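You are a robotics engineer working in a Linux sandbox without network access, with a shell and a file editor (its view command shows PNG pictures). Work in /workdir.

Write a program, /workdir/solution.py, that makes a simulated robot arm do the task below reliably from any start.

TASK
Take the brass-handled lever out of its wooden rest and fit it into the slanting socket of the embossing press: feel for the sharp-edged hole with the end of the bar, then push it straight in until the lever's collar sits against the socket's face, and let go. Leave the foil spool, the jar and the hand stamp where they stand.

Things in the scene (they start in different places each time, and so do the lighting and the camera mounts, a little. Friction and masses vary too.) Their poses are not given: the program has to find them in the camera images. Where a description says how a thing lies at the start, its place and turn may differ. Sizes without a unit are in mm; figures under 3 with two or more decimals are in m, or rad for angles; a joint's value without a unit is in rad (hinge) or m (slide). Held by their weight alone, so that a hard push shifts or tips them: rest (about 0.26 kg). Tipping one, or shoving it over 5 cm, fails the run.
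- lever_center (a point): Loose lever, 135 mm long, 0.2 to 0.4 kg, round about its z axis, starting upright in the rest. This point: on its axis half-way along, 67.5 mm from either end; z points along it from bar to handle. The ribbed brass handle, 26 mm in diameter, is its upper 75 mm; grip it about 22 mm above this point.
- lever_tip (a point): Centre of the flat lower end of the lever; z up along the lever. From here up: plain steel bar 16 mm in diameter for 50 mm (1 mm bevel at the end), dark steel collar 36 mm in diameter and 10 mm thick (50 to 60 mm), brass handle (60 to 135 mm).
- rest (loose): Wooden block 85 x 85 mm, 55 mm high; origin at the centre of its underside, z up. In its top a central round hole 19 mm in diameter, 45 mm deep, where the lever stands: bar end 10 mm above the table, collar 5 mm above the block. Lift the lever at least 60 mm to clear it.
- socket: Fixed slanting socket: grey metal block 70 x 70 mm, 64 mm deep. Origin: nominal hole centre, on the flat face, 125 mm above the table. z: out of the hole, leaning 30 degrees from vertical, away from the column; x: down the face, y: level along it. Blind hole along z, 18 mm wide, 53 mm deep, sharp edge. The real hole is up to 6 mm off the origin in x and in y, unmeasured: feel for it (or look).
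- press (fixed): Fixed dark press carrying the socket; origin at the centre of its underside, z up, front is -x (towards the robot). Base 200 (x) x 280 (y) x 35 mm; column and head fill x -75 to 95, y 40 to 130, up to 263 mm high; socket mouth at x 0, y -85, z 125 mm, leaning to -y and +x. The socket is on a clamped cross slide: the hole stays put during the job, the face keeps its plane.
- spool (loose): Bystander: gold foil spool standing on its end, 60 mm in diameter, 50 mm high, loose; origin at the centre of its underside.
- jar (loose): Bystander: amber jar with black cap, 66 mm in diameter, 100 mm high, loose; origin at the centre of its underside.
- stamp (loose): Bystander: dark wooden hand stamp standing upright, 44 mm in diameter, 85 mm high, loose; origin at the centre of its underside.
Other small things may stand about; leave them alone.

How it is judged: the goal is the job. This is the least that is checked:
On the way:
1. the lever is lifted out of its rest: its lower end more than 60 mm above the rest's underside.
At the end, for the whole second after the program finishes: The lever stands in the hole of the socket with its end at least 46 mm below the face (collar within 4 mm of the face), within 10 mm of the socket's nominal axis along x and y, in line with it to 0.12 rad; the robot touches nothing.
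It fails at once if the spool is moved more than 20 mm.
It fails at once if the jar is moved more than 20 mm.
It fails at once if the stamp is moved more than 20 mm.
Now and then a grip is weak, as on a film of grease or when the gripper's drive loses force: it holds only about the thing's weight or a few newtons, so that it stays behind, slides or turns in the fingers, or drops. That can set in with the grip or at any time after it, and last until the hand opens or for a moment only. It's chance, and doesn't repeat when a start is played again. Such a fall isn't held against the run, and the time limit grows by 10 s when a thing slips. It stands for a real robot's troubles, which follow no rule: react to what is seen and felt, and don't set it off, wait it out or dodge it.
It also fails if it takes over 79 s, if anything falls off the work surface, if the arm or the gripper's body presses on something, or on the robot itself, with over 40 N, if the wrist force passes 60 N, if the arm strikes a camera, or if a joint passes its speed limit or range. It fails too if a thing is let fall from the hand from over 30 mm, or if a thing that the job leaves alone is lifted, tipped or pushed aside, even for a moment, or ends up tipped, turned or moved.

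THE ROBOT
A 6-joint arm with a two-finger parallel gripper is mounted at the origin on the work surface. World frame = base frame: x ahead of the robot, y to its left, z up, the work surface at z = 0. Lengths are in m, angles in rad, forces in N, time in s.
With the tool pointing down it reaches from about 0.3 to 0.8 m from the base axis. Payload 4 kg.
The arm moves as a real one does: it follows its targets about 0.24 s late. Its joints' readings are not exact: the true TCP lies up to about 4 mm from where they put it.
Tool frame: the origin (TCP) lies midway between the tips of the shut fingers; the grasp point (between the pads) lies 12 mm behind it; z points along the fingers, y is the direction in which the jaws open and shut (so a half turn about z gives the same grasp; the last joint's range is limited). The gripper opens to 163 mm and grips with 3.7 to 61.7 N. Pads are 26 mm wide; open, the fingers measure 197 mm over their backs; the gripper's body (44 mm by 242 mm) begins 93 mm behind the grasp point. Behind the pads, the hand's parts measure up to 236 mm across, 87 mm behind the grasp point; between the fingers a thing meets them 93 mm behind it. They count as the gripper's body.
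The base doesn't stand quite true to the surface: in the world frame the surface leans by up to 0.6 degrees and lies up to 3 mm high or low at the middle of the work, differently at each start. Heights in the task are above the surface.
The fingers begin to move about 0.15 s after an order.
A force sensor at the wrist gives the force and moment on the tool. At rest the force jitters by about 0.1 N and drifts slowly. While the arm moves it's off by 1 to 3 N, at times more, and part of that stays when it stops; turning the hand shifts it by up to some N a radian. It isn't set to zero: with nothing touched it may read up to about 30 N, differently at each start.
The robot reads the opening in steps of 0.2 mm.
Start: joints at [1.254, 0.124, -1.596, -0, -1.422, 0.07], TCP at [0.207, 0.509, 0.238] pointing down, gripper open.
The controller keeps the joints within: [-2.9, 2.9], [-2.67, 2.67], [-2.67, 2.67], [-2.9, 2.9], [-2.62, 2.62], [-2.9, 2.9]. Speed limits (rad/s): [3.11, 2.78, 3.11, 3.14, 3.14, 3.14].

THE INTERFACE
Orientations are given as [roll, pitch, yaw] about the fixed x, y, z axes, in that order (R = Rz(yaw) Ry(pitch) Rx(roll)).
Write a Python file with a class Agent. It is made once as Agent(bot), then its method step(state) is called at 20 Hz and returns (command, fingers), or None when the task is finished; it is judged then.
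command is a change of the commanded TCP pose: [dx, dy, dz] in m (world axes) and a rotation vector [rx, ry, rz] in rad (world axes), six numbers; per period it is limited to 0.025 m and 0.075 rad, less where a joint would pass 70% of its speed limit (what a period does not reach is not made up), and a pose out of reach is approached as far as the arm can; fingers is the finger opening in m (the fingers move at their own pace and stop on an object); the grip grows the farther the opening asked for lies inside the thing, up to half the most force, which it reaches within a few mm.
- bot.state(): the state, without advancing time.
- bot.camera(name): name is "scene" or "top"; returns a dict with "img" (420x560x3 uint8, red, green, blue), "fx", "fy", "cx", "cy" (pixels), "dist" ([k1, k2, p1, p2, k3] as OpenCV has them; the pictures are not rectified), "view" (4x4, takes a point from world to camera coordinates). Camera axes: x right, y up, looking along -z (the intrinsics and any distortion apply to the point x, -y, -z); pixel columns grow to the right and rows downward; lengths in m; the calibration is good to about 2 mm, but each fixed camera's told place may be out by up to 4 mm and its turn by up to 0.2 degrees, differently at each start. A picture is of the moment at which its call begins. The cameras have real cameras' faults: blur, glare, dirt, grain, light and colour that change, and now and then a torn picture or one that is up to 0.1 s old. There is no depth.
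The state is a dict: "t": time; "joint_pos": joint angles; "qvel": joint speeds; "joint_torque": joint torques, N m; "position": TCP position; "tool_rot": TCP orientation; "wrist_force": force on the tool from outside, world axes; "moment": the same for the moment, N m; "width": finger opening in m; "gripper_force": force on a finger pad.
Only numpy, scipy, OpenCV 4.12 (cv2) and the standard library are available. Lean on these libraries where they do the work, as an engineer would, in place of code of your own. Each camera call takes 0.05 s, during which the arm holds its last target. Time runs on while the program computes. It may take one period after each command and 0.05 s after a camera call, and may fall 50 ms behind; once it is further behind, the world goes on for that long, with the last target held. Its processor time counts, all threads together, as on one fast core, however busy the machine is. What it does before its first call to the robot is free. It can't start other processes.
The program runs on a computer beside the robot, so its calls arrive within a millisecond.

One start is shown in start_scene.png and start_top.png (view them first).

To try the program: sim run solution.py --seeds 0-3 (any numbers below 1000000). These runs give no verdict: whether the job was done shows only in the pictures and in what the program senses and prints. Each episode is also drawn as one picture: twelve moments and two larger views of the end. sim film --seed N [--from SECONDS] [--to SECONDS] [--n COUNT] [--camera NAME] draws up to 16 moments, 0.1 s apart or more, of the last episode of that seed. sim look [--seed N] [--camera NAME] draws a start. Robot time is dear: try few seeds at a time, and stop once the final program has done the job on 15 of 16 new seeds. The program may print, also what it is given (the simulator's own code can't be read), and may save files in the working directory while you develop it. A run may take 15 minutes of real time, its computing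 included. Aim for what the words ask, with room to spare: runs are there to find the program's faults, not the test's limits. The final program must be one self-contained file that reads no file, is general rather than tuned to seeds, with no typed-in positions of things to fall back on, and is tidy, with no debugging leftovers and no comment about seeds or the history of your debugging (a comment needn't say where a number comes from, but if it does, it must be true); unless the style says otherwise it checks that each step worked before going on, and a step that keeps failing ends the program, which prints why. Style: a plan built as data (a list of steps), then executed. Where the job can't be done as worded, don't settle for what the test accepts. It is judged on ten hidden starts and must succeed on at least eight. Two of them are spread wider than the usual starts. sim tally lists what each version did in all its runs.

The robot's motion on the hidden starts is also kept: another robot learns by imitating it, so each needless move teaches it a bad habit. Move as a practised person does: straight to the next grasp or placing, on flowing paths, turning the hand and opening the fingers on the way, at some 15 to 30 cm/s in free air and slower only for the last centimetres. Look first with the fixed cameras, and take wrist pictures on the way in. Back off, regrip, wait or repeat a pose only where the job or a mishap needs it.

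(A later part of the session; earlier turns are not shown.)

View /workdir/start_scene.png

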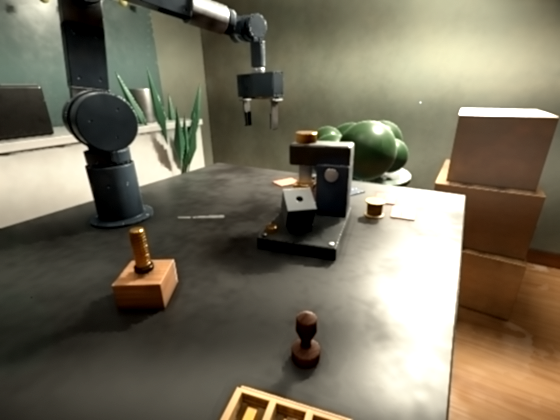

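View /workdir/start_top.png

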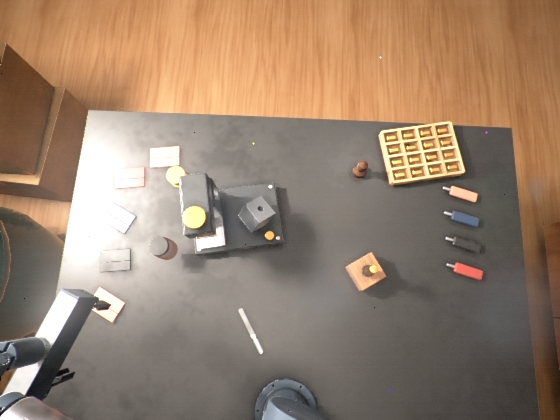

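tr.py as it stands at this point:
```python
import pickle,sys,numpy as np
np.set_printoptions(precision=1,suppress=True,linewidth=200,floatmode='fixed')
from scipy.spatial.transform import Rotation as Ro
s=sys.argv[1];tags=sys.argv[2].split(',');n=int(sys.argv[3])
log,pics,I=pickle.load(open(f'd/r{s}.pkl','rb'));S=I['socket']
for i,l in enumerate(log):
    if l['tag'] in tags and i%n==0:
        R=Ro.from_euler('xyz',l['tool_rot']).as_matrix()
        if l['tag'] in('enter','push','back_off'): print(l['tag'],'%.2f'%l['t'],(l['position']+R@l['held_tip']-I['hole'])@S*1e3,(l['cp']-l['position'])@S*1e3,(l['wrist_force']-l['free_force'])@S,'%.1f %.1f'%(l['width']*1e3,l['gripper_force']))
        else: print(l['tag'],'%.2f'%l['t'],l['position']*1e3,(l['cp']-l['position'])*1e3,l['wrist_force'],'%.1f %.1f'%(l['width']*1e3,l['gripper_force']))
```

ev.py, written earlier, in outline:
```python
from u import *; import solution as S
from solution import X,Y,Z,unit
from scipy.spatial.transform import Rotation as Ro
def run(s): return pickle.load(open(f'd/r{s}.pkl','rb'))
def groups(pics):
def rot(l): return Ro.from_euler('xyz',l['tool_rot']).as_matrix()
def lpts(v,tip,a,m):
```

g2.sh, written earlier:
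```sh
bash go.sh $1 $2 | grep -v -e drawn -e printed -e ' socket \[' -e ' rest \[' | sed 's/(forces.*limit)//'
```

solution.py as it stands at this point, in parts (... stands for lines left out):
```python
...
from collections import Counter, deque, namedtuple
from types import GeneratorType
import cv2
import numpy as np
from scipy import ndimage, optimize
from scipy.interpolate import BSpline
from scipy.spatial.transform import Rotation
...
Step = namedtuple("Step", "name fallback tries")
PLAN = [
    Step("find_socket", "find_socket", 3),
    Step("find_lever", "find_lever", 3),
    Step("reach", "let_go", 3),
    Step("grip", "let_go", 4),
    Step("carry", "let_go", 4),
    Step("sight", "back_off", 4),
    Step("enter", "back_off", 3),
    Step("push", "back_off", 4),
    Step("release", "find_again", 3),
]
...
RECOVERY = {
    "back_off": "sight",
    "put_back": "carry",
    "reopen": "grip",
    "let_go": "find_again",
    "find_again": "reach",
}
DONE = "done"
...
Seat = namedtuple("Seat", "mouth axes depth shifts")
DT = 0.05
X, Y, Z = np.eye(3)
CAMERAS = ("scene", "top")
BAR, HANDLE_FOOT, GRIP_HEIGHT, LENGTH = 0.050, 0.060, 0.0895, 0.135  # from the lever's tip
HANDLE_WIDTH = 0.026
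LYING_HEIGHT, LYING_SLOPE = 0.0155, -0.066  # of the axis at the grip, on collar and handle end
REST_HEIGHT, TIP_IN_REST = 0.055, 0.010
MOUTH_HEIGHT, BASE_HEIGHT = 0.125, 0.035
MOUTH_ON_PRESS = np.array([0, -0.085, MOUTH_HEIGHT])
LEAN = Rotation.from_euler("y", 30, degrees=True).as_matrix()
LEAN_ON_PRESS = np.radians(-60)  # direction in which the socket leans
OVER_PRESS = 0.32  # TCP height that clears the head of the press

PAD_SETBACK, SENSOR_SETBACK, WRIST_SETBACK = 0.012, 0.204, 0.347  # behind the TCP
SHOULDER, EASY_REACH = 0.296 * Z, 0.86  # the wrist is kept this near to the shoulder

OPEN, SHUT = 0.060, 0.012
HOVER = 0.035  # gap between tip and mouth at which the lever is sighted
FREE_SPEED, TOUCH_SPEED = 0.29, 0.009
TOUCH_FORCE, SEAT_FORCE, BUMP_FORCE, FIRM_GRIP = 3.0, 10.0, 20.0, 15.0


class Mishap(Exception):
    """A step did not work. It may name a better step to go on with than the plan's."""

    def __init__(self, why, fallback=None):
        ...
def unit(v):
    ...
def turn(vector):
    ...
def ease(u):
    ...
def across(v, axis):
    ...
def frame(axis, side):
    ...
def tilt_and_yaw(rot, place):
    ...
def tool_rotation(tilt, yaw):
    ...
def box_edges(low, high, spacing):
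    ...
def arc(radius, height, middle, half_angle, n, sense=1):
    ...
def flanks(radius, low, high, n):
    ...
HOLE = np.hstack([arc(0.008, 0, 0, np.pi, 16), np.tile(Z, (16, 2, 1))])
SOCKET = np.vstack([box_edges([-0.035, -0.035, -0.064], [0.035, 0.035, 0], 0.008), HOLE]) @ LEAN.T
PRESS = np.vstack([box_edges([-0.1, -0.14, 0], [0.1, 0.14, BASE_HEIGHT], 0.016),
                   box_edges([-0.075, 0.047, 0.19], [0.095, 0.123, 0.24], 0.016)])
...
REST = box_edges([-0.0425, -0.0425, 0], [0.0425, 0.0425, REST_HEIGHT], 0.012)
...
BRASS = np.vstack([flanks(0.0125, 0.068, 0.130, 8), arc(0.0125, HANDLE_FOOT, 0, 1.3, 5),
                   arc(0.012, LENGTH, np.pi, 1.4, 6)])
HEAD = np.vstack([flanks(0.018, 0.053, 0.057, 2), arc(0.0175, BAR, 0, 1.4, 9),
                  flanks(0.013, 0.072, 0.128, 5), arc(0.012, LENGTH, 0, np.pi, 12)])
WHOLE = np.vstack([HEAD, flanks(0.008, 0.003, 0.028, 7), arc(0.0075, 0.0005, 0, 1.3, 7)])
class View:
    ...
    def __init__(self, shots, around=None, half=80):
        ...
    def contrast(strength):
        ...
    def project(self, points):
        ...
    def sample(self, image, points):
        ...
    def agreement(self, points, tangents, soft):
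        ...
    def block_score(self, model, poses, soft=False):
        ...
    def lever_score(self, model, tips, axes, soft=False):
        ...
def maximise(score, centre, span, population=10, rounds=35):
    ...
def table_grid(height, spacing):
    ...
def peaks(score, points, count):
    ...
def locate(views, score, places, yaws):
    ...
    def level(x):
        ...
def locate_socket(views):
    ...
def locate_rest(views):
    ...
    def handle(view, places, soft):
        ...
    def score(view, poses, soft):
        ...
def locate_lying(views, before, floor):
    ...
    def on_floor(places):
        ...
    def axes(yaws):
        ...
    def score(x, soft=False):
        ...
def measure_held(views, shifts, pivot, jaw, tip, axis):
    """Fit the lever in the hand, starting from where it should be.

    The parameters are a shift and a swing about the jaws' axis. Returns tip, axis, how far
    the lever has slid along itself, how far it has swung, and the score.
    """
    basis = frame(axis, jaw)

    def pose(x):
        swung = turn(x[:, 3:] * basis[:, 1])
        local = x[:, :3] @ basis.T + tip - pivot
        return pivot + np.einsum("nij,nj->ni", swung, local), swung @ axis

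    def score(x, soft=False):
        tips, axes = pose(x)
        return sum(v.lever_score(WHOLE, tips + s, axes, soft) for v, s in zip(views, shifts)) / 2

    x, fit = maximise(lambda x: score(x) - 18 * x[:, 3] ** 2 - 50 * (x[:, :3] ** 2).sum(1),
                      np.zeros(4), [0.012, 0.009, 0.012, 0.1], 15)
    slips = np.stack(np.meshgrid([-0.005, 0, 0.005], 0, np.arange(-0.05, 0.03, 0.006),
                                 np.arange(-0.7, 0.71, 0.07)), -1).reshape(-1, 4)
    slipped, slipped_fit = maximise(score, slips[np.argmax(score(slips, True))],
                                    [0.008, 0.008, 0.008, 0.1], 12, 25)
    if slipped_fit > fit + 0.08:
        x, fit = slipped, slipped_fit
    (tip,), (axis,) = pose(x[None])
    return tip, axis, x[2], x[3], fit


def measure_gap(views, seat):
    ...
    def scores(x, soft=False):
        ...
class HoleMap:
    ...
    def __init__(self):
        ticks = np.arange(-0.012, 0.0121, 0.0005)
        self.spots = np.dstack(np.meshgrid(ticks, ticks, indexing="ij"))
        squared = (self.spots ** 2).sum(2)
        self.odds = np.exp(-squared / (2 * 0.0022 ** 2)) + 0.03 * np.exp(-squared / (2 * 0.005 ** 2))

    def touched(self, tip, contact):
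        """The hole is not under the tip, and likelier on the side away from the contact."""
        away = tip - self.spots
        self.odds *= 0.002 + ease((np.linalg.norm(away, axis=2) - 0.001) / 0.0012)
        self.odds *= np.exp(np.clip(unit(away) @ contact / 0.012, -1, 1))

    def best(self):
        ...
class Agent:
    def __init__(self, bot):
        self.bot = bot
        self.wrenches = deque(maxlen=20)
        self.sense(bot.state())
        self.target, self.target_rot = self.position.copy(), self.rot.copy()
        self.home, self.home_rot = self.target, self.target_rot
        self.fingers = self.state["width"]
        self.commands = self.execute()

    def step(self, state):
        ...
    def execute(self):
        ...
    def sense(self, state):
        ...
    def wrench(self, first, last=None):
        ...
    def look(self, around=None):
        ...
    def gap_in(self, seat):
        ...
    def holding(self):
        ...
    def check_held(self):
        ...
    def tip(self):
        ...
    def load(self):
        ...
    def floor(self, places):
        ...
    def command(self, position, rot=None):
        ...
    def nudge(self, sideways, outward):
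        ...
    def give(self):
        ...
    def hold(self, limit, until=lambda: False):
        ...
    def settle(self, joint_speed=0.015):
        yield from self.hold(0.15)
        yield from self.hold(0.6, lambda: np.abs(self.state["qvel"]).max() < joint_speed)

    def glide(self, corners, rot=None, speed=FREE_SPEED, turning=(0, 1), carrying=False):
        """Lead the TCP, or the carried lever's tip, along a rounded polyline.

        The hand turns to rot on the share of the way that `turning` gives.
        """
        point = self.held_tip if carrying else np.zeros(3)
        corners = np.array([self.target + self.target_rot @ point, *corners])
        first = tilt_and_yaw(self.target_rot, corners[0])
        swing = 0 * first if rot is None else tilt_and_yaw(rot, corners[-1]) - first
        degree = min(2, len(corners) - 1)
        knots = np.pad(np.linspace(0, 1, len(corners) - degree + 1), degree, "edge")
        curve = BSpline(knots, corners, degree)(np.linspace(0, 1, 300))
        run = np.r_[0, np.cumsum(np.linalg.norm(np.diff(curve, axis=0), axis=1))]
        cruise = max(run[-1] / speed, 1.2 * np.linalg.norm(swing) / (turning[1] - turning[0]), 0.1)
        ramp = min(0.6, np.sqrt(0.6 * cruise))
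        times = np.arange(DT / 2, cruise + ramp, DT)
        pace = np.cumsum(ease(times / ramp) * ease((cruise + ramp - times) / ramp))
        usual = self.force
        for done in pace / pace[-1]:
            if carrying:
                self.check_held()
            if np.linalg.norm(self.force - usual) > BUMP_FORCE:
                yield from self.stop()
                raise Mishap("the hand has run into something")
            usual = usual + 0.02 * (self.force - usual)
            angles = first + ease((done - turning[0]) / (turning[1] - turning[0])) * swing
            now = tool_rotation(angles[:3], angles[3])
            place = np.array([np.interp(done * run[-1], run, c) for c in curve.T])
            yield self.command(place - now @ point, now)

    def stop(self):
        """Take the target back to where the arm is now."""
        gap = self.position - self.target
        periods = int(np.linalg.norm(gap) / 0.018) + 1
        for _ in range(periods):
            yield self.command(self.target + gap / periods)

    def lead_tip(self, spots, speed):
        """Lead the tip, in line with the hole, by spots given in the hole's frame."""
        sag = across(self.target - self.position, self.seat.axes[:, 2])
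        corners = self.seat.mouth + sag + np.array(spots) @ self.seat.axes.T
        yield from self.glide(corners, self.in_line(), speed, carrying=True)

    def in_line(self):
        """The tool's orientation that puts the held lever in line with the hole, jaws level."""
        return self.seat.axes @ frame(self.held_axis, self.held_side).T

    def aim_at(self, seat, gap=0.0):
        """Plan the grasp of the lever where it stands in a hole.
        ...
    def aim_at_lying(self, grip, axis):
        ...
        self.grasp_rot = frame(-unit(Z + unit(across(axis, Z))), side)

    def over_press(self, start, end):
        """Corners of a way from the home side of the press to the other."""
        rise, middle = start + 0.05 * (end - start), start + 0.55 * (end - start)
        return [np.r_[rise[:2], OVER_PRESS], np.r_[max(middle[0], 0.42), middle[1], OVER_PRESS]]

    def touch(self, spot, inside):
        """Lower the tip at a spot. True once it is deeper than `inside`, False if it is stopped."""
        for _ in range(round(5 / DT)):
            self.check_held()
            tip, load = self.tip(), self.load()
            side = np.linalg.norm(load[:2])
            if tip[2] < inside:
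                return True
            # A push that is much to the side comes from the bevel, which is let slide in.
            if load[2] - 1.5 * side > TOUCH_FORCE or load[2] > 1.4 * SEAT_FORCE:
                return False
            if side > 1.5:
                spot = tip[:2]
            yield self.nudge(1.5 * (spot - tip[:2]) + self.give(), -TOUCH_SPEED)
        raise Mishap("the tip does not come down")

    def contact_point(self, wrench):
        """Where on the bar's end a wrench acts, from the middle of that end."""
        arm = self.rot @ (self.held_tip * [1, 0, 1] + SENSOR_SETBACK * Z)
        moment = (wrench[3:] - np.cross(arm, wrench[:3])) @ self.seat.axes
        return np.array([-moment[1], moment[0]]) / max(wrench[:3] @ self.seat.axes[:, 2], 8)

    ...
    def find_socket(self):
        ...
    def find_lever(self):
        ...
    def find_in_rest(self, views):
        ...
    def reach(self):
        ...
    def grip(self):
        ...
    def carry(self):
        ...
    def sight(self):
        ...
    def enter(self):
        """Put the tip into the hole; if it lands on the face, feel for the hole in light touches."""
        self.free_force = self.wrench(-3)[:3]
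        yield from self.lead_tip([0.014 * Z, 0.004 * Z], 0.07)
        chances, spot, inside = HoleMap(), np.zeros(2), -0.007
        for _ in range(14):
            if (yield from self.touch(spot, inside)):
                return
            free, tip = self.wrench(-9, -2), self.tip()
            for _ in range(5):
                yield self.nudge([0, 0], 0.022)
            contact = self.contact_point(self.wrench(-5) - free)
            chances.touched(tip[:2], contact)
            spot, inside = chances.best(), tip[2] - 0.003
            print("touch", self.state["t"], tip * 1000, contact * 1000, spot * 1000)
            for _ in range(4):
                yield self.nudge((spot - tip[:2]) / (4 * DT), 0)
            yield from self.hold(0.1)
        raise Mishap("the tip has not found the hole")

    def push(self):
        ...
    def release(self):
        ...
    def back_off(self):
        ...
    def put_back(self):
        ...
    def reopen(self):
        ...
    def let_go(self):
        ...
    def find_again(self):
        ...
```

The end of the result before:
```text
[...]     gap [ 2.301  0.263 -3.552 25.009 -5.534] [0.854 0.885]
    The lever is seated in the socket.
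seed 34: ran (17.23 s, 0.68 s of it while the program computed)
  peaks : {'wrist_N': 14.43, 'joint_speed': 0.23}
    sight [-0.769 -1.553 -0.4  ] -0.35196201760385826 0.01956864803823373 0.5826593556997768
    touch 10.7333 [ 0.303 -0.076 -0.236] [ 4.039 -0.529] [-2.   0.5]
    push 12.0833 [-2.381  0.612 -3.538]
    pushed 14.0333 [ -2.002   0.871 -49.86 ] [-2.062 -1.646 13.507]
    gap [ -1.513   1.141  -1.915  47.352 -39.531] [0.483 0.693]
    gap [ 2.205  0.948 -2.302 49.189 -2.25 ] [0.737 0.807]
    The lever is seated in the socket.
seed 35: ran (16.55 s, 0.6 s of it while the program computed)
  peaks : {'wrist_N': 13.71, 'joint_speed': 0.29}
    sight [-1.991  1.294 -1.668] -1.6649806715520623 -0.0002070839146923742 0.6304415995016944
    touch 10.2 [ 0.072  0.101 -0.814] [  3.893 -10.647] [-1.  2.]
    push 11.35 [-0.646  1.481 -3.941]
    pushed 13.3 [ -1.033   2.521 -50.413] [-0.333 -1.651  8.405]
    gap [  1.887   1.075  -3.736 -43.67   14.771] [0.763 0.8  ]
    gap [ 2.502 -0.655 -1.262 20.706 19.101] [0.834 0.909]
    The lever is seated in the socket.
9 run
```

```bash
cd /workdir; python3 tr.py 29 enter 2 | sed -n 17,90p
```

```text
enter 10.42 [-0.1  0.1  1.2] [ 0.4 -0.2 -3.1] [-0.3 -0.0  0.7] 25.4 30.8
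enter 10.52 [-0.0  0.1  0.4] [ 0.3 -0.2 -1.6] [-0.1  0.1  4.8] 25.4 30.8
enter 10.62 [-0.1  0.3 -0.5] [ 0.4 -0.4  1.5] [ 0.1  0.6 -0.3] 25.4 30.8
enter 10.72 [-0.2  0.2 -0.8] [ 0.4 -0.3  4.0] [-0.5  1.2  0.4] 25.4 30.8
enter 10.82 [-0.2  0.2 -0.8] [ 1.4 -0.8  4.0] [-0.4  1.3  0.3] 25.4 30.8
enter 10.92 [-0.5 -0.2 -0.6] [ 2.8 -1.1  3.8] [ 0.3  2.8 -0.6] 25.4 30.8
enter 11.02 [-1.1 -0.2  0.7] [ 3.3 -1.1  2.5] [-0.1  0.2  0.2] 25.4 30.8
enter 11.12 [-0.8 -0.6  2.0] [ 3.4 -0.8  0.3] [-0.1  0.2  0.1] 25.4 30.8
enter 11.22 [ 0.2 -0.6  2.7] [ 2.7 -0.7 -1.3] [0.4 0.2 0.4] 25.4 30.8
enter 11.32 [ 0.9 -0.9  2.6] [ 2.1 -0.5 -2.1] [0.3 0.0 0.2] 25.4 30.8
enter 11.42 [ 1.3 -1.1  2.4] [ 1.9 -0.3 -2.8] [-0.2  0.4  0.1] 25.4 30.8
enter 11.52 [ 1.8 -1.2  2.2] [ 1.5 -0.2 -3.5] [ 0.4 -0.1  0.3] 25.4 30.8
enter 11.62 [ 2.5 -0.3  2.1] [ 0.8 -1.0 -4.3] [0.1 0.3 0.4] 25.4 30.8
enter 11.72 [ 3.0 -0.3  1.2] [ 0.2 -1.1 -4.3] [-0.3  0.2  0.4] 25.4 30.8
enter 11.82 [ 3.6 -0.4  0.7] [-0.3 -0.9 -1.6] [-2.0  0.1 17.1] 25.4 30.8
enter 11.92 [ 3.7 -0.3  0.7] [-0.4 -1.0  0.6] [-2.0 -0.4 17.2] 25.4 30.8
enter 12.02 [ 3.7 -0.3  0.6] [-1.0 -1.4  1.8] [-1.9 -0.3 17.1] 25.4 30.8
enter 12.12 [ 3.8 -0.4  0.7] [-2.2 -2.1  1.7] [-1.9  0.0 14.7] 25.4 30.8
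enter 12.22 [ 3.8 -0.7  0.8] [-2.9 -2.2  1.6] [-1.5  1.2 12.1] 25.4 30.8
enter 12.32 [ 3.5 -1.0  0.9] [-2.8 -2.0  1.0] [-0.2  0.6  2.9] 25.4 30.8
enter 12.42 [ 2.8 -1.9  1.2] [-2.4 -1.2 -0.2] [-0.1 -0.2 -0.0] 25.4 30.8
enter 12.52 [ 2.2 -2.6  1.5] [-2.0 -0.5 -1.4] [-0.7  0.0  0.1] 25.4 30.8
enter 12.62 [ 1.8 -3.1  1.7] [-1.7  0.2 -2.5] [-0.1 -0.3  0.1] 25.4 30.8
enter 12.72 [ 1.5 -3.7  1.5] [-1.5  1.0 -3.2] [ 0.1 -0.1  0.2] 25.4 30.8
enter 12.82 [ 0.9 -4.1  0.8] [-1.0  1.5 -1.8] [0.4 0.6 5.8] 25.4 30.8
enter 12.92 [ 0.5 -3.6  0.7] [-0.5  1.0  0.5] [ 0.2 -1.6 10.6] 25.4 30.9
enter 13.02 [ 0.4 -3.3  0.7] [-0.3  0.7  2.7] [ 0.4 -2.0 11.8] 25.4 30.9
enter 13.12 [ 0.3 -3.3  0.7] [-0.3  2.1  2.7] [ 0.1 -1.8 11.6] 25.4 30.9
enter 13.22 [ 0.2 -3.4  0.8] [-0.1  3.4  2.6] [ 0.7 -0.8  5.0] 25.4 30.8
enter 13.32 [-0.2 -3.0  1.8] [0.3 3.1 1.6] [-0.0 -0.2  0.3] 25.4 30.8
enter 13.42 [-0.2 -1.5  3.4] [ 0.5  1.7 -0.9] [-0.1  0.3 -0.1] 25.4 30.8
enter 13.52 [ 0.2 -0.4  3.9] [ 0.3  0.5 -2.3] [-0.0 -0.2  0.3] 25.4 30.8
enter 13.62 [ 0.5 -0.4  3.2] [ 0.1  0.2 -2.5] [-0.0 -0.4 -0.4] 25.4 30.8
enter 13.72 [ 0.3 -0.4  2.6] [ 0.3  0.0 -2.8] [-0.1 -0.5 -0.1] 25.4 30.8
enter 13.82 [ 0.1 -0.3  2.5] [ 0.7 -0.2 -3.6] [-0.1 -0.4 -0.2] 25.4 30.8
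enter 13.92 [0.3 0.3 2.3] [ 0.7 -1.1 -4.3] [ 0.0 -0.1  0.0] 25.4 30.8
enter 14.02 [0.6 0.3 1.2] [ 0.4 -1.3 -4.1] [-0.2  0.2  0.2] 25.4 30.8
enter 14.12 [1.0 0.1 0.2] [ 0.0 -1.1 -0.9] [-1.0  0.7 14.2] 25.4 30.8
enter 14.22 [ 0.9  0.1 -1.0] [ 0.0 -1.0  2.5] [-1.0  2.5  1.0] 25.4 30.8
enter 14.32 [ 0.7 -0.2 -1.6] [ 0.5 -0.3  4.2] [-1.3  3.6 -0.6] 25.4 30.8
enter 14.42 [ 0.7 -0.3 -1.6] [1.1 0.7 4.2] [-1.1  3.8 -0.5] 25.4 30.8
enter 14.52 [ 0.3 -0.5 -1.1] [1.8 1.4 3.7] [-0.9  4.4 -1.0] 25.4 30.8
enter 14.62 [-0.3 -0.2  0.4] [2.4 1.1 1.8] [-0.4  1.7 -0.6] 25.4 30.8
enter 14.72 [-0.5  0.0  1.2] [2.6 0.7 0.0] [-0.7 -0.4  0.4] 25.4 30.8
enter 14.82 [0.2 0.5 1.4] [ 1.8  0.2 -1.1] [-0.1 -0.0  0.2] 25.4 30.8
enter 14.92 [0.7 0.4 1.2] [ 1.1  0.2 -1.8] [ 0.1 -0.4 -0.3] 25.4 30.8
enter 15.02 [0.8 0.3 1.2] [ 0.9  0.2 -2.7] [-0.2 -0.3 -0.2] 25.4 30.8
enter 15.12 [1.3 1.2 1.2] [ 0.3 -0.7 -3.6] [ 0.1 -0.1 -0.0] 25.4 30.8
enter 15.22 [1.8 1.9 1.0] [-0.4 -1.5 -4.3] [-0.2 -0.4  0.4] 25.4 30.8
enter 15.32 [2.2 1.9 0.4] [-0.8 -1.5 -1.5] [-1.9 -0.1 18.1] 25.4 30.8
enter 15.42 [2.2 1.9 0.3] [-0.9 -1.5  0.9] [-2.1 -0.1 18.1] 25.4 30.8
enter 15.52 [2.2 1.9 0.4] [-1.4 -1.3  1.9] [-1.7 -0.2 14.9] 25.4 30.8
enter 15.62 [2.2 1.9 0.4] [-2.6 -1.0  1.8] [-1.4 -0.2 14.7] 25.4 30.8
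enter 15.72 [2.0 1.6 0.5] [-3.1 -0.6  1.8] [-1.1  1.4 11.8] 25.4 30.8
enter 15.82 [1.7 1.3 0.6] [-2.8 -0.3  2.7] [-0.1  1.4  7.3] 25.4 30.8
enter 15.92 [1.0 0.5 0.8] [-2.3  0.4  4.7] [ 0.3 -0.3  1.6] 25.4 30.8
enter 16.02 [ 0.3 -0.4  1.2] [-1.6  1.2  6.5] [ 0.1 -0.2 -0.2] 25.4 30.8
enter 16.12 [-0.5 -0.3  2.8] [-0.9 -0.6  4.9] [ 0.2 -0.7 -0.1] 25.4 30.8
enter 16.22 [-1.4  0.5  5.2] [-0.1 -3.1  2.5] [-0.3 -0.3 -0.3] 25.4 30.8
enter 16.32 [-1.9  0.4  6.7] [ 0.5 -2.9  1.0] [-0.2 -0.5 -0.1] 25.4 30.8
enter 16.42 [-2.4  0.5  8.4] [ 1.7 -3.3 -1.6] [-0.5 -0.7 -0.2] 25.4 30.8
enter 16.52 [-2.3  0.1  9.4] [ 2.2 -3.1 -3.4] [-0.9  0.3  0.0] 25.4 30.8
enter 16.62 [-1.8 -1.5  8.4] [ 2.2 -1.8 -3.4] [ 0.0 -0.1  0.1] 25.4 30.8
enter 16.72 [-1.4 -3.1  7.1] [ 2.1 -0.3 -2.9] [ 0.0 -0.4  0.2] 25.4 30.8
enter 16.82 [-1.1 -3.9  6.2] [ 2.1  0.7 -3.0] [-0.0 -0.1  0.4] 25.4 30.8
enter 16.92 [-0.4 -3.4  5.6] [ 1.8  0.6 -3.3] [-0.3 -0.0  0.6] 25.4 30.8
enter 17.02 [ 0.1 -3.0  5.2] [ 1.6  0.5 -3.8] [-0.2  0.6  0.2] 25.4 30.8
enter 17.12 [ 0.5 -2.7  4.8] [ 1.4  0.3 -4.3] [-0.1  0.1  0.3] 25.4 30.8
enter 17.22 [ 1.2 -2.5  3.8] [ 0.8  0.3 -4.2] [0.2 0.3 0.4] 25.4 30.8
enter 17.32 [ 1.9 -2.6  2.4] [ 0.0  0.4 -3.7] [0.1 0.3 0.3] 25.4 30.8
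enter 17.42 [ 2.5 -2.7  1.3] [-0.7  0.6 -3.4] [ 0.2 -0.2  0.1] 25.4 30.8
enter 17.52 [ 2.9 -2.6  0.8] [-1.1  0.5 -0.8] [-0.8 -1.0  7.9] 25.4 30.8
enter 17.62 [ 2.9 -2.5  0.8] [-1.1  0.4  1.5] [-0.9 -2.0  9.6] 25.4 30.8
enter 17.72 [ 2.9 -2.5  0.8] [-1.7  0.6  2.6] [-0.9 -2.0 10.8] 25.4 30.8
```

```bash
cd /workdir; python3 - <<'E'
t=open('solution.py').read()
def rep(a,b):
    global t
    assert t.count(a)==1,a
    t=t.replace(a,b)
def between(a,b,new):
    global t
    i=t.index(a);j=t.index(b,i);t=t[:i]+new+t[j:]
rep("FREE_SPEED, TOUCH_SPEED =","AIM = np.array([-0.0007, 0.0006])  # about where the hole is felt, on average, from where it is seen\nFREE_SPEED, TOUCH_SPEED =")
rep("squared = (self.spots ** 2).sum(2)","squared = ((self.spots - AIM) ** 2).sum(2)")
rep("0.002 + ease((np.linalg.norm(away, axis=2) - 0.001) / 0.0012)","0.03 + ease((np.linalg.norm(away, axis=2) - 0.001) / 0.0015)")
rep('''        self.fingers = self.state["width"]
''','''        self.fingers, self.usual_force = self.state["width"], self.force
''')
rep("        usual = self.force\n","        limit = BUMP_FORCE + np.linalg.norm(self.force - self.usual_force)\n")
rep("self.force - usual) > BUMP_FORCE:","self.force - self.usual_force) > limit:")
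rep("usual = usual + 0.02 * (self.force - usual)","self.usual_force = 0.97 * self.usual_force + 0.03 * self.force")
between("    def lead_tip","    def in_line",'''    def sag(self):
        """How far the arm stands beside its target, across the hole's axis."""
        return across(self.target - self.position, self.seat.axes[:, 2])

    def lead_tip(self, spots, sag, speed):
        """Lead the tip, in line with the hole, by spots given in the hole's frame."""
        corners = self.seat.mouth + sag + np.array(spots) @ self.seat.axes.T
        yield from self.glide(corners, self.in_line(), speed, carrying=True)

''')
between("    def touch(self","    def contact_point",'''    def touch(self, inside, steer_to=None):
        """Lower the tip. True once it is deeper than `inside`, False if it stays on the face."""
        stopped = 0
        for _ in range(round(6 / DT)):
            self.check_held()
            tip, load = self.tip(), self.load()
            side = np.linalg.norm(load[:2])
            if tip[2] < inside:
                return True
            # A push that is much to the side comes from the bevel, which is let slide in.
            pressing = load[2] - 1.5 * side > TOUCH_FORCE or load[2] > 1.4 * SEAT_FORCE
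            stopped = stopped + 1 if pressing else 0
            if stopped > 5:
                return False
            if pressing or side > 1.2:
                steer_to = None
            steer = 0 if steer_to is None else 1.5 * (steer_to - tip[:2])
            yield self.nudge(steer + self.give(), 0 if pressing else -TOUCH_SPEED)
        raise Mishap("the tip does not come down")

''')
between("        yield from self.lead_tip([0.014","        raise Mishap(\"the tip has not found",'''        yield from self.lead_tip([[*AIM, 0.014], [*AIM, 0.004]], self.sag(), 0.07)
        if (yield from self.touch(-0.007, AIM)):
            return
        chances, sag, face = HoleMap(), self.sag(), self.tip()[2]
        for _ in range(12):
            tip = self.tip()[:2]
            chances.touched(tip, self.contact_point(self.wrench(-5) - self.wrench(-15, -7)))
            spot = chances.best()
            print("touch", self.state["t"], self.tip() * 1000, self.load(), self.contact_point(self.wrench(-5) - self.wrench(-15, -7)) * 1000, spot * 1000)
            hop = [[*tip, face + 0.008], [*spot, face + 0.009], [*spot, face + 0.003]]
            yield from self.lead_tip(hop, sag, 0.035)
            if (yield from self.touch(face - 0.003)):
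                return
''')
open('solution.py','w').write(t)
E
bash g2.sh dbg.py 29
```

```text
seed 29: ran (16.22 s, 0.57 s of it while the program computed)
  peaks : {'wrist_N': 15.85, 'joint_speed': 0.23}
    sight [1.061 0.162 0.965] 0.9664413005485519 0.006261188487476277 0.6393811545207442
    push 11.325 [-0.738  0.64  -7.372]
    pushed 13.025 [ -0.595   0.614 -49.003] [-0.77  -1.574 10.64 ]
    gap [ -0.379   0.297  -1.614 -36.522  19.849] [0.612 0.736]
    gap [ 1.258  0.039 -0.043  2.924  7.406] [0.747 0.985]
    The lever is seated in the socket.
1 run
```

```bash
cd /workdir; cat > inj_tail.py <<'E'

Logged=Agent
class Agent(Logged):
    done=False;weak=0
    def sight(s):
        r=Logged.sight(s)
        if MODE=='offset': s.held_tip=s.held_tip+np.array([-.003,.0025,0])
        return r
    def carry(s):
        if MODE=='lay' and not s.done:
            s.done=True
            st=s.target+s.target_rot@s.held_tip
            R=turn(LAYDIR*Z)@turn(np.radians(68)*Y)@frame(s.held_axis,-Y).T
            p=np.array([.43,-.17,.014])
            yield from s.glide([st+.02*Z,st+.16*Z,p+.14*Z,p],R,.2,(.25,.85),True)
            yield from s.settle();s.fingers=.05;yield from s.hold(.6)
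            raise Mishap('laid','let_go')
        s.t0=s.state['t']
        yield from Logged.carry(s)
    def step(s,st):
        c=Logged.step(s,st)
        if c is None: return c
        if s.doing=='carry' and not s.done and MODE in('behind','slide','weak'):
            dt=st['t']-s.t0
            if MODE=='behind':
                if dt<1.2: return c[0],.03
                s.done=True
            if MODE=='slide' and dt>1.2:
                s.done=True;s.weak=3
            if MODE=='weak' and dt>1.2: s.done=True;s.weak=10**6
        if s.fingers>.03: s.weak=0
        if s.weak>0:
            s.weak-=1;return c[0],(.0262 if MODE=='slide' else .0253)
        return c
E
cat > inj.sh <<'E'
(cat solution.py dbg_tail.py inj_tail.py; echo "MODE='$1';LAYDIR=${3:--1.5}") > inj.py; bash g2.sh inj.py $2
E
bash inj.sh offset 2; bash inj.sh behind 3; bash inj.sh slide 4; bash inj.sh weak 7; bash inj.sh lay 7
```

```text
seed 2: ran (15.95 s, 0.7 s of it while the program computed)
  peaks : {'wrist_N': 14.05, 'joint_speed': 0.23}
    sight [ 0.457  1.453 -2.36 ] -2.3611497472316745 0.004448648563050806 0.6015152401049154
    push 10.85 [-0.528  0.329 -7.036]
    pushed 12.7 [ -1.352  -0.282 -49.552] [-1.636 -4.225  9.614]
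    gap [  1.259   0.575  -2.126 -10.229  35.357] [0.758 0.722]
    gap [ 2.835 -0.605  0.525 29.959  2.306] [0.855 0.848]
    The lever is seated in the socket.
1 run
seed 3: ran (21.57 s, 0.67 s of it while the program computed)
  peaks : {'wrist_N': 15.26, 'joint_speed': 0.31}
    7.1 s, carry: the lever has left the fingers
    gap [-2.668 -1.617 -3.219  6.649  7.024] [0.807 0.059]
    sight [-0.289 -1.186 -2.557] -2.5571229255151464 -0.0008702644772256908 0.6548903932224905
    push 16.6583 [-0.694  0.529 -7.188]
    pushed 18.3083 [ -0.523   0.773 -48.895] [ 0.197 -1.317  8.533]
    gap [ -0.463   0.796  -2.341 -48.37    6.872] [0.517 0.738]
    gap [  1.513  -0.076  -1.683 -18.99   -6.209] [0.867 0.911]
    The lever is seated in the socket.
1 run
seed 4: ran (17.28 s, 0.73 s of it while the program computed)
  peaks : {'wrist_N': 16.88, 'joint_speed': 0.22}
    sight [  7.815  -5.068 -11.866] -11.981549459176287 0.018934042461432068 0.5651287748104006
    touch 10.175 [-0.737  1.308  2.811] [-1.711 -1.717 16.689] [14.933  0.931] [-3.  0.]
    push 12.375 [-3.391 -0.355 -0.322]
    pushed 14.025 [ -2.321   0.291 -45.58 ] [ 3.907  0.147 12.569]
    gap [ -1.046  -0.517  -0.929 -49.287  19.973] [0.815 0.766]
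    gap [ 2.642 -0.407 -1.35  10.224  9.352] [0.778 0.922]
    The lever is seated in the socket.
1 run
seed 7: ran (17.06 s, 0.56 s of it while the program computed)
  peaks : {'wrist_N': 12.84, 'joint_speed': 0.24}
    sight [-0.141 -0.929 -3.569] -3.5695435245203977 -0.0027780096322496343 0.7439527078853532
    push 11.8583 [-0.671  0.559 -7.185]
    pushed 13.8583 [ -0.165   0.577 -51.008] [ 0.724 -2.312 11.489]
    gap [  1.484   1.089  -3.24  -20.416 -17.141] [0.629 0.777]
    gap [ 2.904 -0.408  1.197 49.718  7.435] [0.606 0.89 ]
    The lever is seated in the socket.
1 run
seed 7: ran (32.8 s, 1.15 s of it while the program computed)
  peaks : {'wrist_N': 10.35, 'joint_speed': 0.37}
    9.9 s, carry: laid
    gap [ 0.806  2.899  0.099  7.817 19.699] [0.083 0.329]
    gap [ 1.043 -2.963 56.132 38.049 -5.547] [0.39  0.047]
    lying [ 0.435 -0.259  0.016] [ 0.073 -0.995 -0.066] 0.8684717819007073
    sight [-1.252 -1.081  0.346] 0.465597586510178 -0.016412343415230356 0.495258864377253
    push 27.65 [-0.712  0.478 -7.294]
    pushed 29.55 [  0.144   0.61  -50.187] [ 1.9   -2.35   8.656]
    gap [-0.364 -0.131 -0.009 20.004 19.175] [0.731 0.373]
    gap [  2.787   0.215   1.838  49.58  -12.031] [0.624 0.656]
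    The lever is seated in the socket.
1 run
```

```bash
cd /workdir; sim film --seed 7 --from 9 --to 32 --n 16 | tail -1; cp $(ls -t pics/*.png | head -1) z2.png
python3 - <<'E'
t=open('solution.py').read()
t=t.replace("np.zeros(4), [0.012, 0.009, 0.012, 0.1], 15)","np.zeros(4), [0.012, 0.009, 0.018, 0.1], 15)").replace("fit + 0.08","fit + 0.06")
open('solution.py','w').write(t)
t=open('inj_tail.py').read()
t=t.replace("[-.003,.0025,0]","[.004,.003,0]").replace(".0262 if MODE=='slide' else .0253",".0262 if MODE=='slide' else .0256")
t=t.replace("        return r\n","""        if MODE=='back' and not s.done:
            s.done=True;raise Mishap('pretend','put_back')
        return r
    def enter(s):
        if MODE=='swing' and not s.done:
            s.done=True
        yield from Logged.enter(s)
    def push(s):
        if MODE=='insock' and not s.done:
            s.done=True
            yield from s.glide([s.target-.02*s.seat.axes[:,2]],speed=.03);yield from s.settle()
            s.aim_at(s.socket,.023);yield from s.reopen();return 'grip'
        return (yield from Logged.push(s))
""")
open('inj_tail.py','w').write(t)
E
bash inj.sh offset 2; bash inj.sh weak 10; bash inj.sh back 3; bash inj.sh lay 7 2.6
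```

View /workdir/z2.png

```text
picture: /workdir/pics/part_0_7.png
seed 2: ran (17.52 s, 0.67 s of it while the program computed)
  peaks : {'wrist_N': 15.67, 'joint_speed': 0.23}
    sight [ 0.792  1.358 -1.929] -1.9304376799551184 0.000479161454877719 0.6082810902020975
    touch 10.3167 [-0.534  0.989  0.305] [ 0.48  -1.912 13.218] [-14.042  -3.267] [2.  0.5]
    push 12.3667 [ 2.791 -0.663 -3.097]
    pushed 14.2667 [  3.564  -0.914 -49.027] [ 3.115 -4.135  7.947]
    gap [ -0.327   1.518  -0.721 -10.24   23.862] [0.759 0.712]
    gap [ 2.867 -0.653  0.143 35.187  4.793] [0.833 0.862]
    The lever is seated in the socket.
1 run
seed 10: ran (16.28 s, 0.58 s of it while the program computed)
  peaks : {'wrist_N': 12.95, 'joint_speed': 0.24}
    sight [ 2.016 -0.495 -0.537] -0.5268202048932183 -0.0064676534422694835 0.725125745349785
    push 11.2333 [-0.525  0.441 -7.13 ]
    pushed 13.0833 [ -0.447   0.777 -50.712] [ 1.737 -2.161  7.759]
    gap [ -0.123  -0.389  -3.448 -49.218  17.796] [0.666 0.698]
    gap [ 2.583  0.138  0.148 49.216 -2.038] [0.879 0.874]
    The lever is seated in the socket.
1 run
seed 3: ran (31.38 s, 0.83 s of it while the program computed)
  peaks : {'wrist_N': 19.76, 'joint_speed': 0.23}
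    sight [ 0.121 -1.045 -2.564] -2.5626754342166382 0.0022986377729050877 0.6682037562831694
    8.6 s, sight: pretend
    sight [-1.683  1.473  0.394] 0.38728783119143045 -0.0048056086801685945 0.4069870742443298
    touch 13.5917 [ 0.501  0.602 -2.419] [-2.02  -1.126 15.267] [ 3.068 -0.763] [-2.  1.]
    push 15.6417 [-3.144  0.938 -5.694]
    pushed 17.5917 [ -2.767   1.327 -47.224] [-0.598 -1.274 14.394]
    gap [-1.618  1.1    0.024 49.991 46.385] [0.65 0.24]
    gap [ -1.074   2.189   1.598  39.905 -48.615] [0.689 0.211]
    sight [-1.837 -0.455 -3.597] -3.5902244376132377 0.0022325593800838206 0.6517332924411138
    push 26.325 [-0.758  0.587 -7.208]
    pushed 28.125 [ -0.486   0.819 -49.972] [-0.333 -1.49   7.563]
    gap [  0.622  -0.099  -2.602 -47.741   6.102] [0.516 0.74 ]
    gap [  1.705   0.256  -1.562 -17.831 -12.396] [0.865 0.916]
    The lever is seated in the socket.
1 run
seed 7: ran (50.78 s, 2.03 s of it while the program computed)
  peaks : {'wrist_N': 6.74, 'joint_speed': 0.69}
    15.4 s, carry: laid
    gap [ -2.65    2.994  -5.841 -10.817  -7.013] [0.061 0.2  ]
    gap [ 0.716 -2.999 56.257 49.46  -5.759] [0.394 0.076]
    lying [ 0.494 -0.204  0.016] [-0.797  0.6   -0.066] 0.9211503441480461
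    26.5 s, reach: the hand has not arrived at the lever
    gap [ -0.464   0.076  -0.579 -49.909 -45.454] [0.035 0.161]
    gap [ -1.181  -0.29    8.365 -28.253 -47.616] [0.395 0.083]
    lying [ 0.494 -0.204  0.016] [-0.798  0.599 -0.066] 0.9163724500798275
    38.0 s, reach: the hand has not arrived at the lever
    gap [ -1.921  -2.957  -2.502 -33.937 -48.041] [0.055 0.147]
    gap [ -0.729  -0.537   8.445 -29.564 -48.93 ] [0.409 0.049]
    lying [ 0.494 -0.204  0.016] [-0.798  0.599 -0.066] 0.9136107936592277
    49.5 s, reach: the hand has not arrived at the lever
    Giving up.
1 run
```

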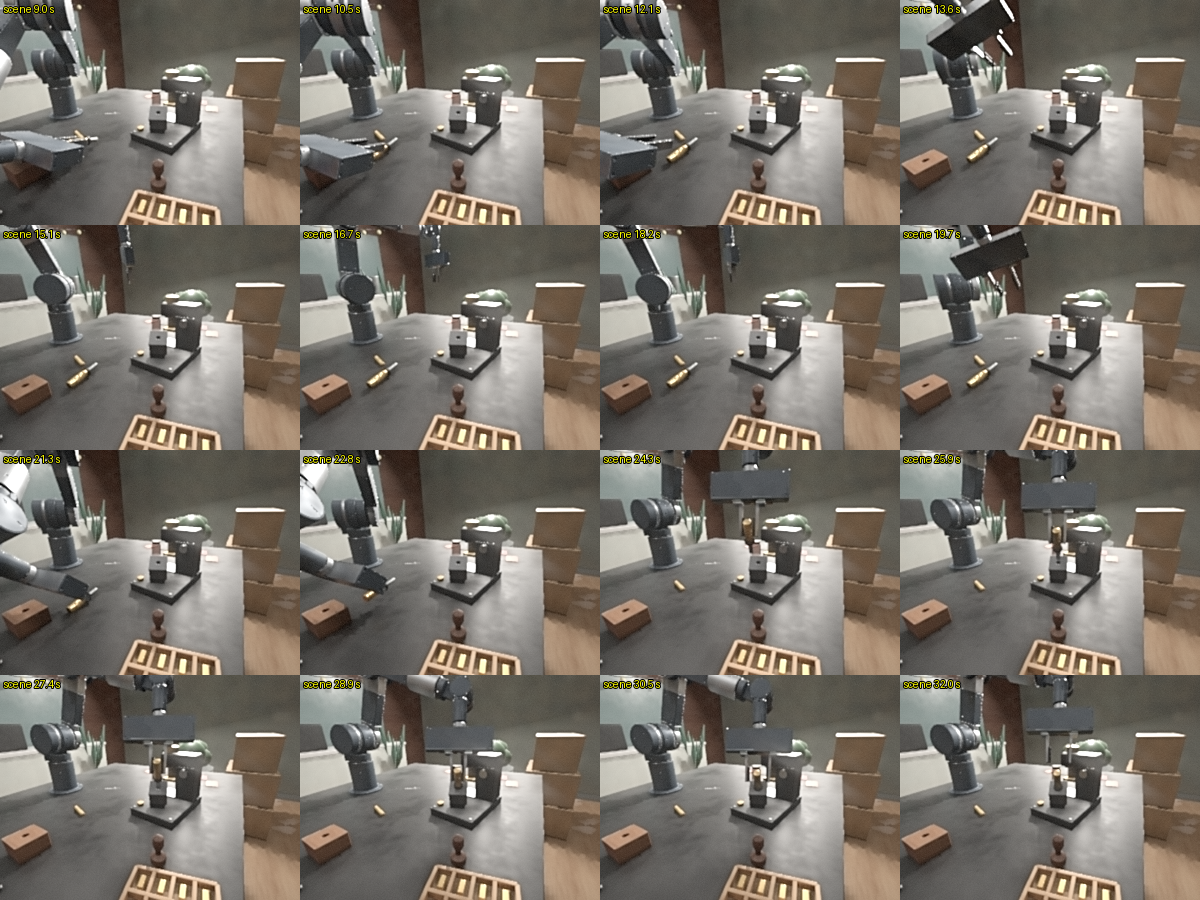

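```bash
cd /workdir; python3 - <<'E'
from ev import *
log=run(7)[0]
for l in log[100:560:20]: print(l['tag'],round(l['t'],1),l['joint_pos'],(l['cp']-l['position'])*1e3)
t=open('solution.py').read()
a='''        yield from self.hold(0.6, lambda: np.abs(self.state["qvel"]).max() < joint_speed)
'''
assert a in t
t=t.replace(a,a+'''        # Motion that the controller could not make is not made up, so go on from where the arm is.
        astray = Rotation.from_matrix(self.rot @ self.target_rot.T).magnitude()
        if np.linalg.norm(self.position - self.target) > 0.006 or astray > 0.02:
            yield from self.hold(0.4)
            self.target, self.target_rot = self.position, self.rot
''')
open('solution.py','w').write(t)
E
bash inj.sh lay 7 2.6; bash inj.sh insock 3
```

```text
grip 5.7 [-0.73  0.24 -1.77  0.   -1.13  0.47] [-0.31  0.05 -0.99]
carry 6.7 [-0.73  0.22 -1.76  0.   -1.16  0.47] [ 0.37 -0.56 16.36]
carry 7.7 [-0.73  0.17 -1.7   0.   -1.27  0.47] [-0.15 -0.1  15.66]
carry 8.7 [-0.72  0.09 -1.67 -0.   -1.35  0.43] [-0.46 14.99  7.73]
carry 9.7 [-0.65 -0.23 -1.95  0.02 -1.2  -0.17] [-1.15 18.99 -1.4 ]
carry 10.7 [-0.5  -0.74 -2.41 -0.02 -0.91 -1.11] [-1.27 17.78 -7.53]
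carry 11.7 [-0.31 -1.02 -2.67 -0.28 -0.67 -1.91] [-38.65  50.35 -61.79]
carry 12.7 [-0.19 -0.76 -2.67 -0.95 -0.45 -1.92] [-107.9    88.3  -130.18]
carry 13.7 [-0.19 -0.55 -2.67 -1.44 -0.39 -1.51] [-136.62   86.04 -145.72]
carry 14.7 [-0.25 -0.43 -2.67 -1.77 -0.35 -1.19] [-144.16   86.9  -130.08]
let_go 15.7 [-0.25 -0.43 -2.67 -1.76 -0.35 -1.2 ] [-162.09   98.77 -119.06]
find_again 17.3 [-0.02 -0.61 -2.67 -1.23 -0.56 -1.63] [-181.64   90.28 -138.99]
find_again 18.3 [ 0.1  -0.69 -2.37 -0.8  -0.9  -2.05] [-155.05  135.86  -51.82]
find_again 19.3 [ 0.37 -0.14 -1.53 -0.26 -1.5  -1.57] [-195.02  172.76 -119.72]
find_again 20.3 [ 0.64  0.05 -1.27  0.16 -1.73 -0.58] [-210.84  155.38 -122.28]
reach 22.1 [ 0.73  0.06 -1.23  0.18 -1.71 -0.41] [-149.18   28.18 -138.04]
reach 23.1 [ 0.36 -0.13 -1.45 -0.04 -1.52 -0.29] [-144.6    15.09 -141.16]
reach 24.1 [ 0.02 -0.28 -1.84 -0.39 -0.87  0.38] [-160.28   13.01 -157.78]
reach 25.1 [-0.34 -0.03 -2.11 -1.21 -0.17  1.38] [-179.41   97.2  -233.85]
reach 26.1 [-0.46  0.04 -2.13 -2.3  -0.07  2.41] [-181.83   94.19 -204.14]
let_go 27.1 [-0.41 -0.02 -2.18 -1.83 -0.1   1.97] [-209.06  116.44 -175.56]
find_again 28.7 [-0.32 -0.15 -2.23 -1.26 -0.19  1.44] [-186.38   98.11 -174.12]
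find_again 29.7 [-0.14 -0.3  -1.85 -0.44 -0.72  0.53] [-195.81  167.19 -154.52]
seed 7: ran (52.48 s, 2.08 s of it while the program computed)
  peaks : {'wrist_N': 7.05, 'joint_speed': 0.67}
    15.9 s, carry: laid
    gap [ -2.664   2.989  -5.842 -14.915  -1.535] [0.063 0.206]
    gap [ 0.935 -2.994 54.903 49.532  6.393] [0.387 0.061]
    lying [ 0.5   -0.208  0.016] [-0.785  0.616 -0.066] 0.9156255681629809
    27.3 s, reach: the hand has not arrived at the lever
    gap [ -2.601   2.894   0.436 -42.186 -48.179] [0.057 0.136]
    gap [ 0.961 -2.943 55.799 37.951  1.219] [0.391 0.033]
    lying [ 0.5   -0.208  0.016] [-0.785  0.616 -0.066] 0.916112258264804
    39.2 s, reach: the hand has not arrived at the lever
    gap [ -2.923   2.9     0.032 -24.509 -49.374] [0.056 0.129]
    gap [ 1.624 -2.979 56.598 37.008  0.733] [0.394 0.026]
    lying [ 0.5   -0.208  0.016] [-0.78   0.622 -0.066] 0.9145450773227276
    51.2 s, reach: the hand has not arrived at the lever
    Giving up.
1 run
seed 3: ran (17.19 s, 0.59 s of it while the program computed)
  peaks : {'wrist_N': 34.12, 'joint_speed': 0.23}
    sight [-0.355 -1.118 -2.498] -2.497153278999606 0.00015300232508095313 0.6584218014551725
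    push 13.2417 [ -0.001   2.066 -26.999]
    pushed 13.9917 [ -0.363   2.177 -27.446] [-2.733 -1.472 20.341]
    gap [  1.459   0.432  -3.408 -46.348  -1.856] [0.771 0.74 ]
    gap [  2.27    0.213  -2.115 -27.569 -10.911] [0.881 0.933]
    The lever is seated in the socket.
1 run
```

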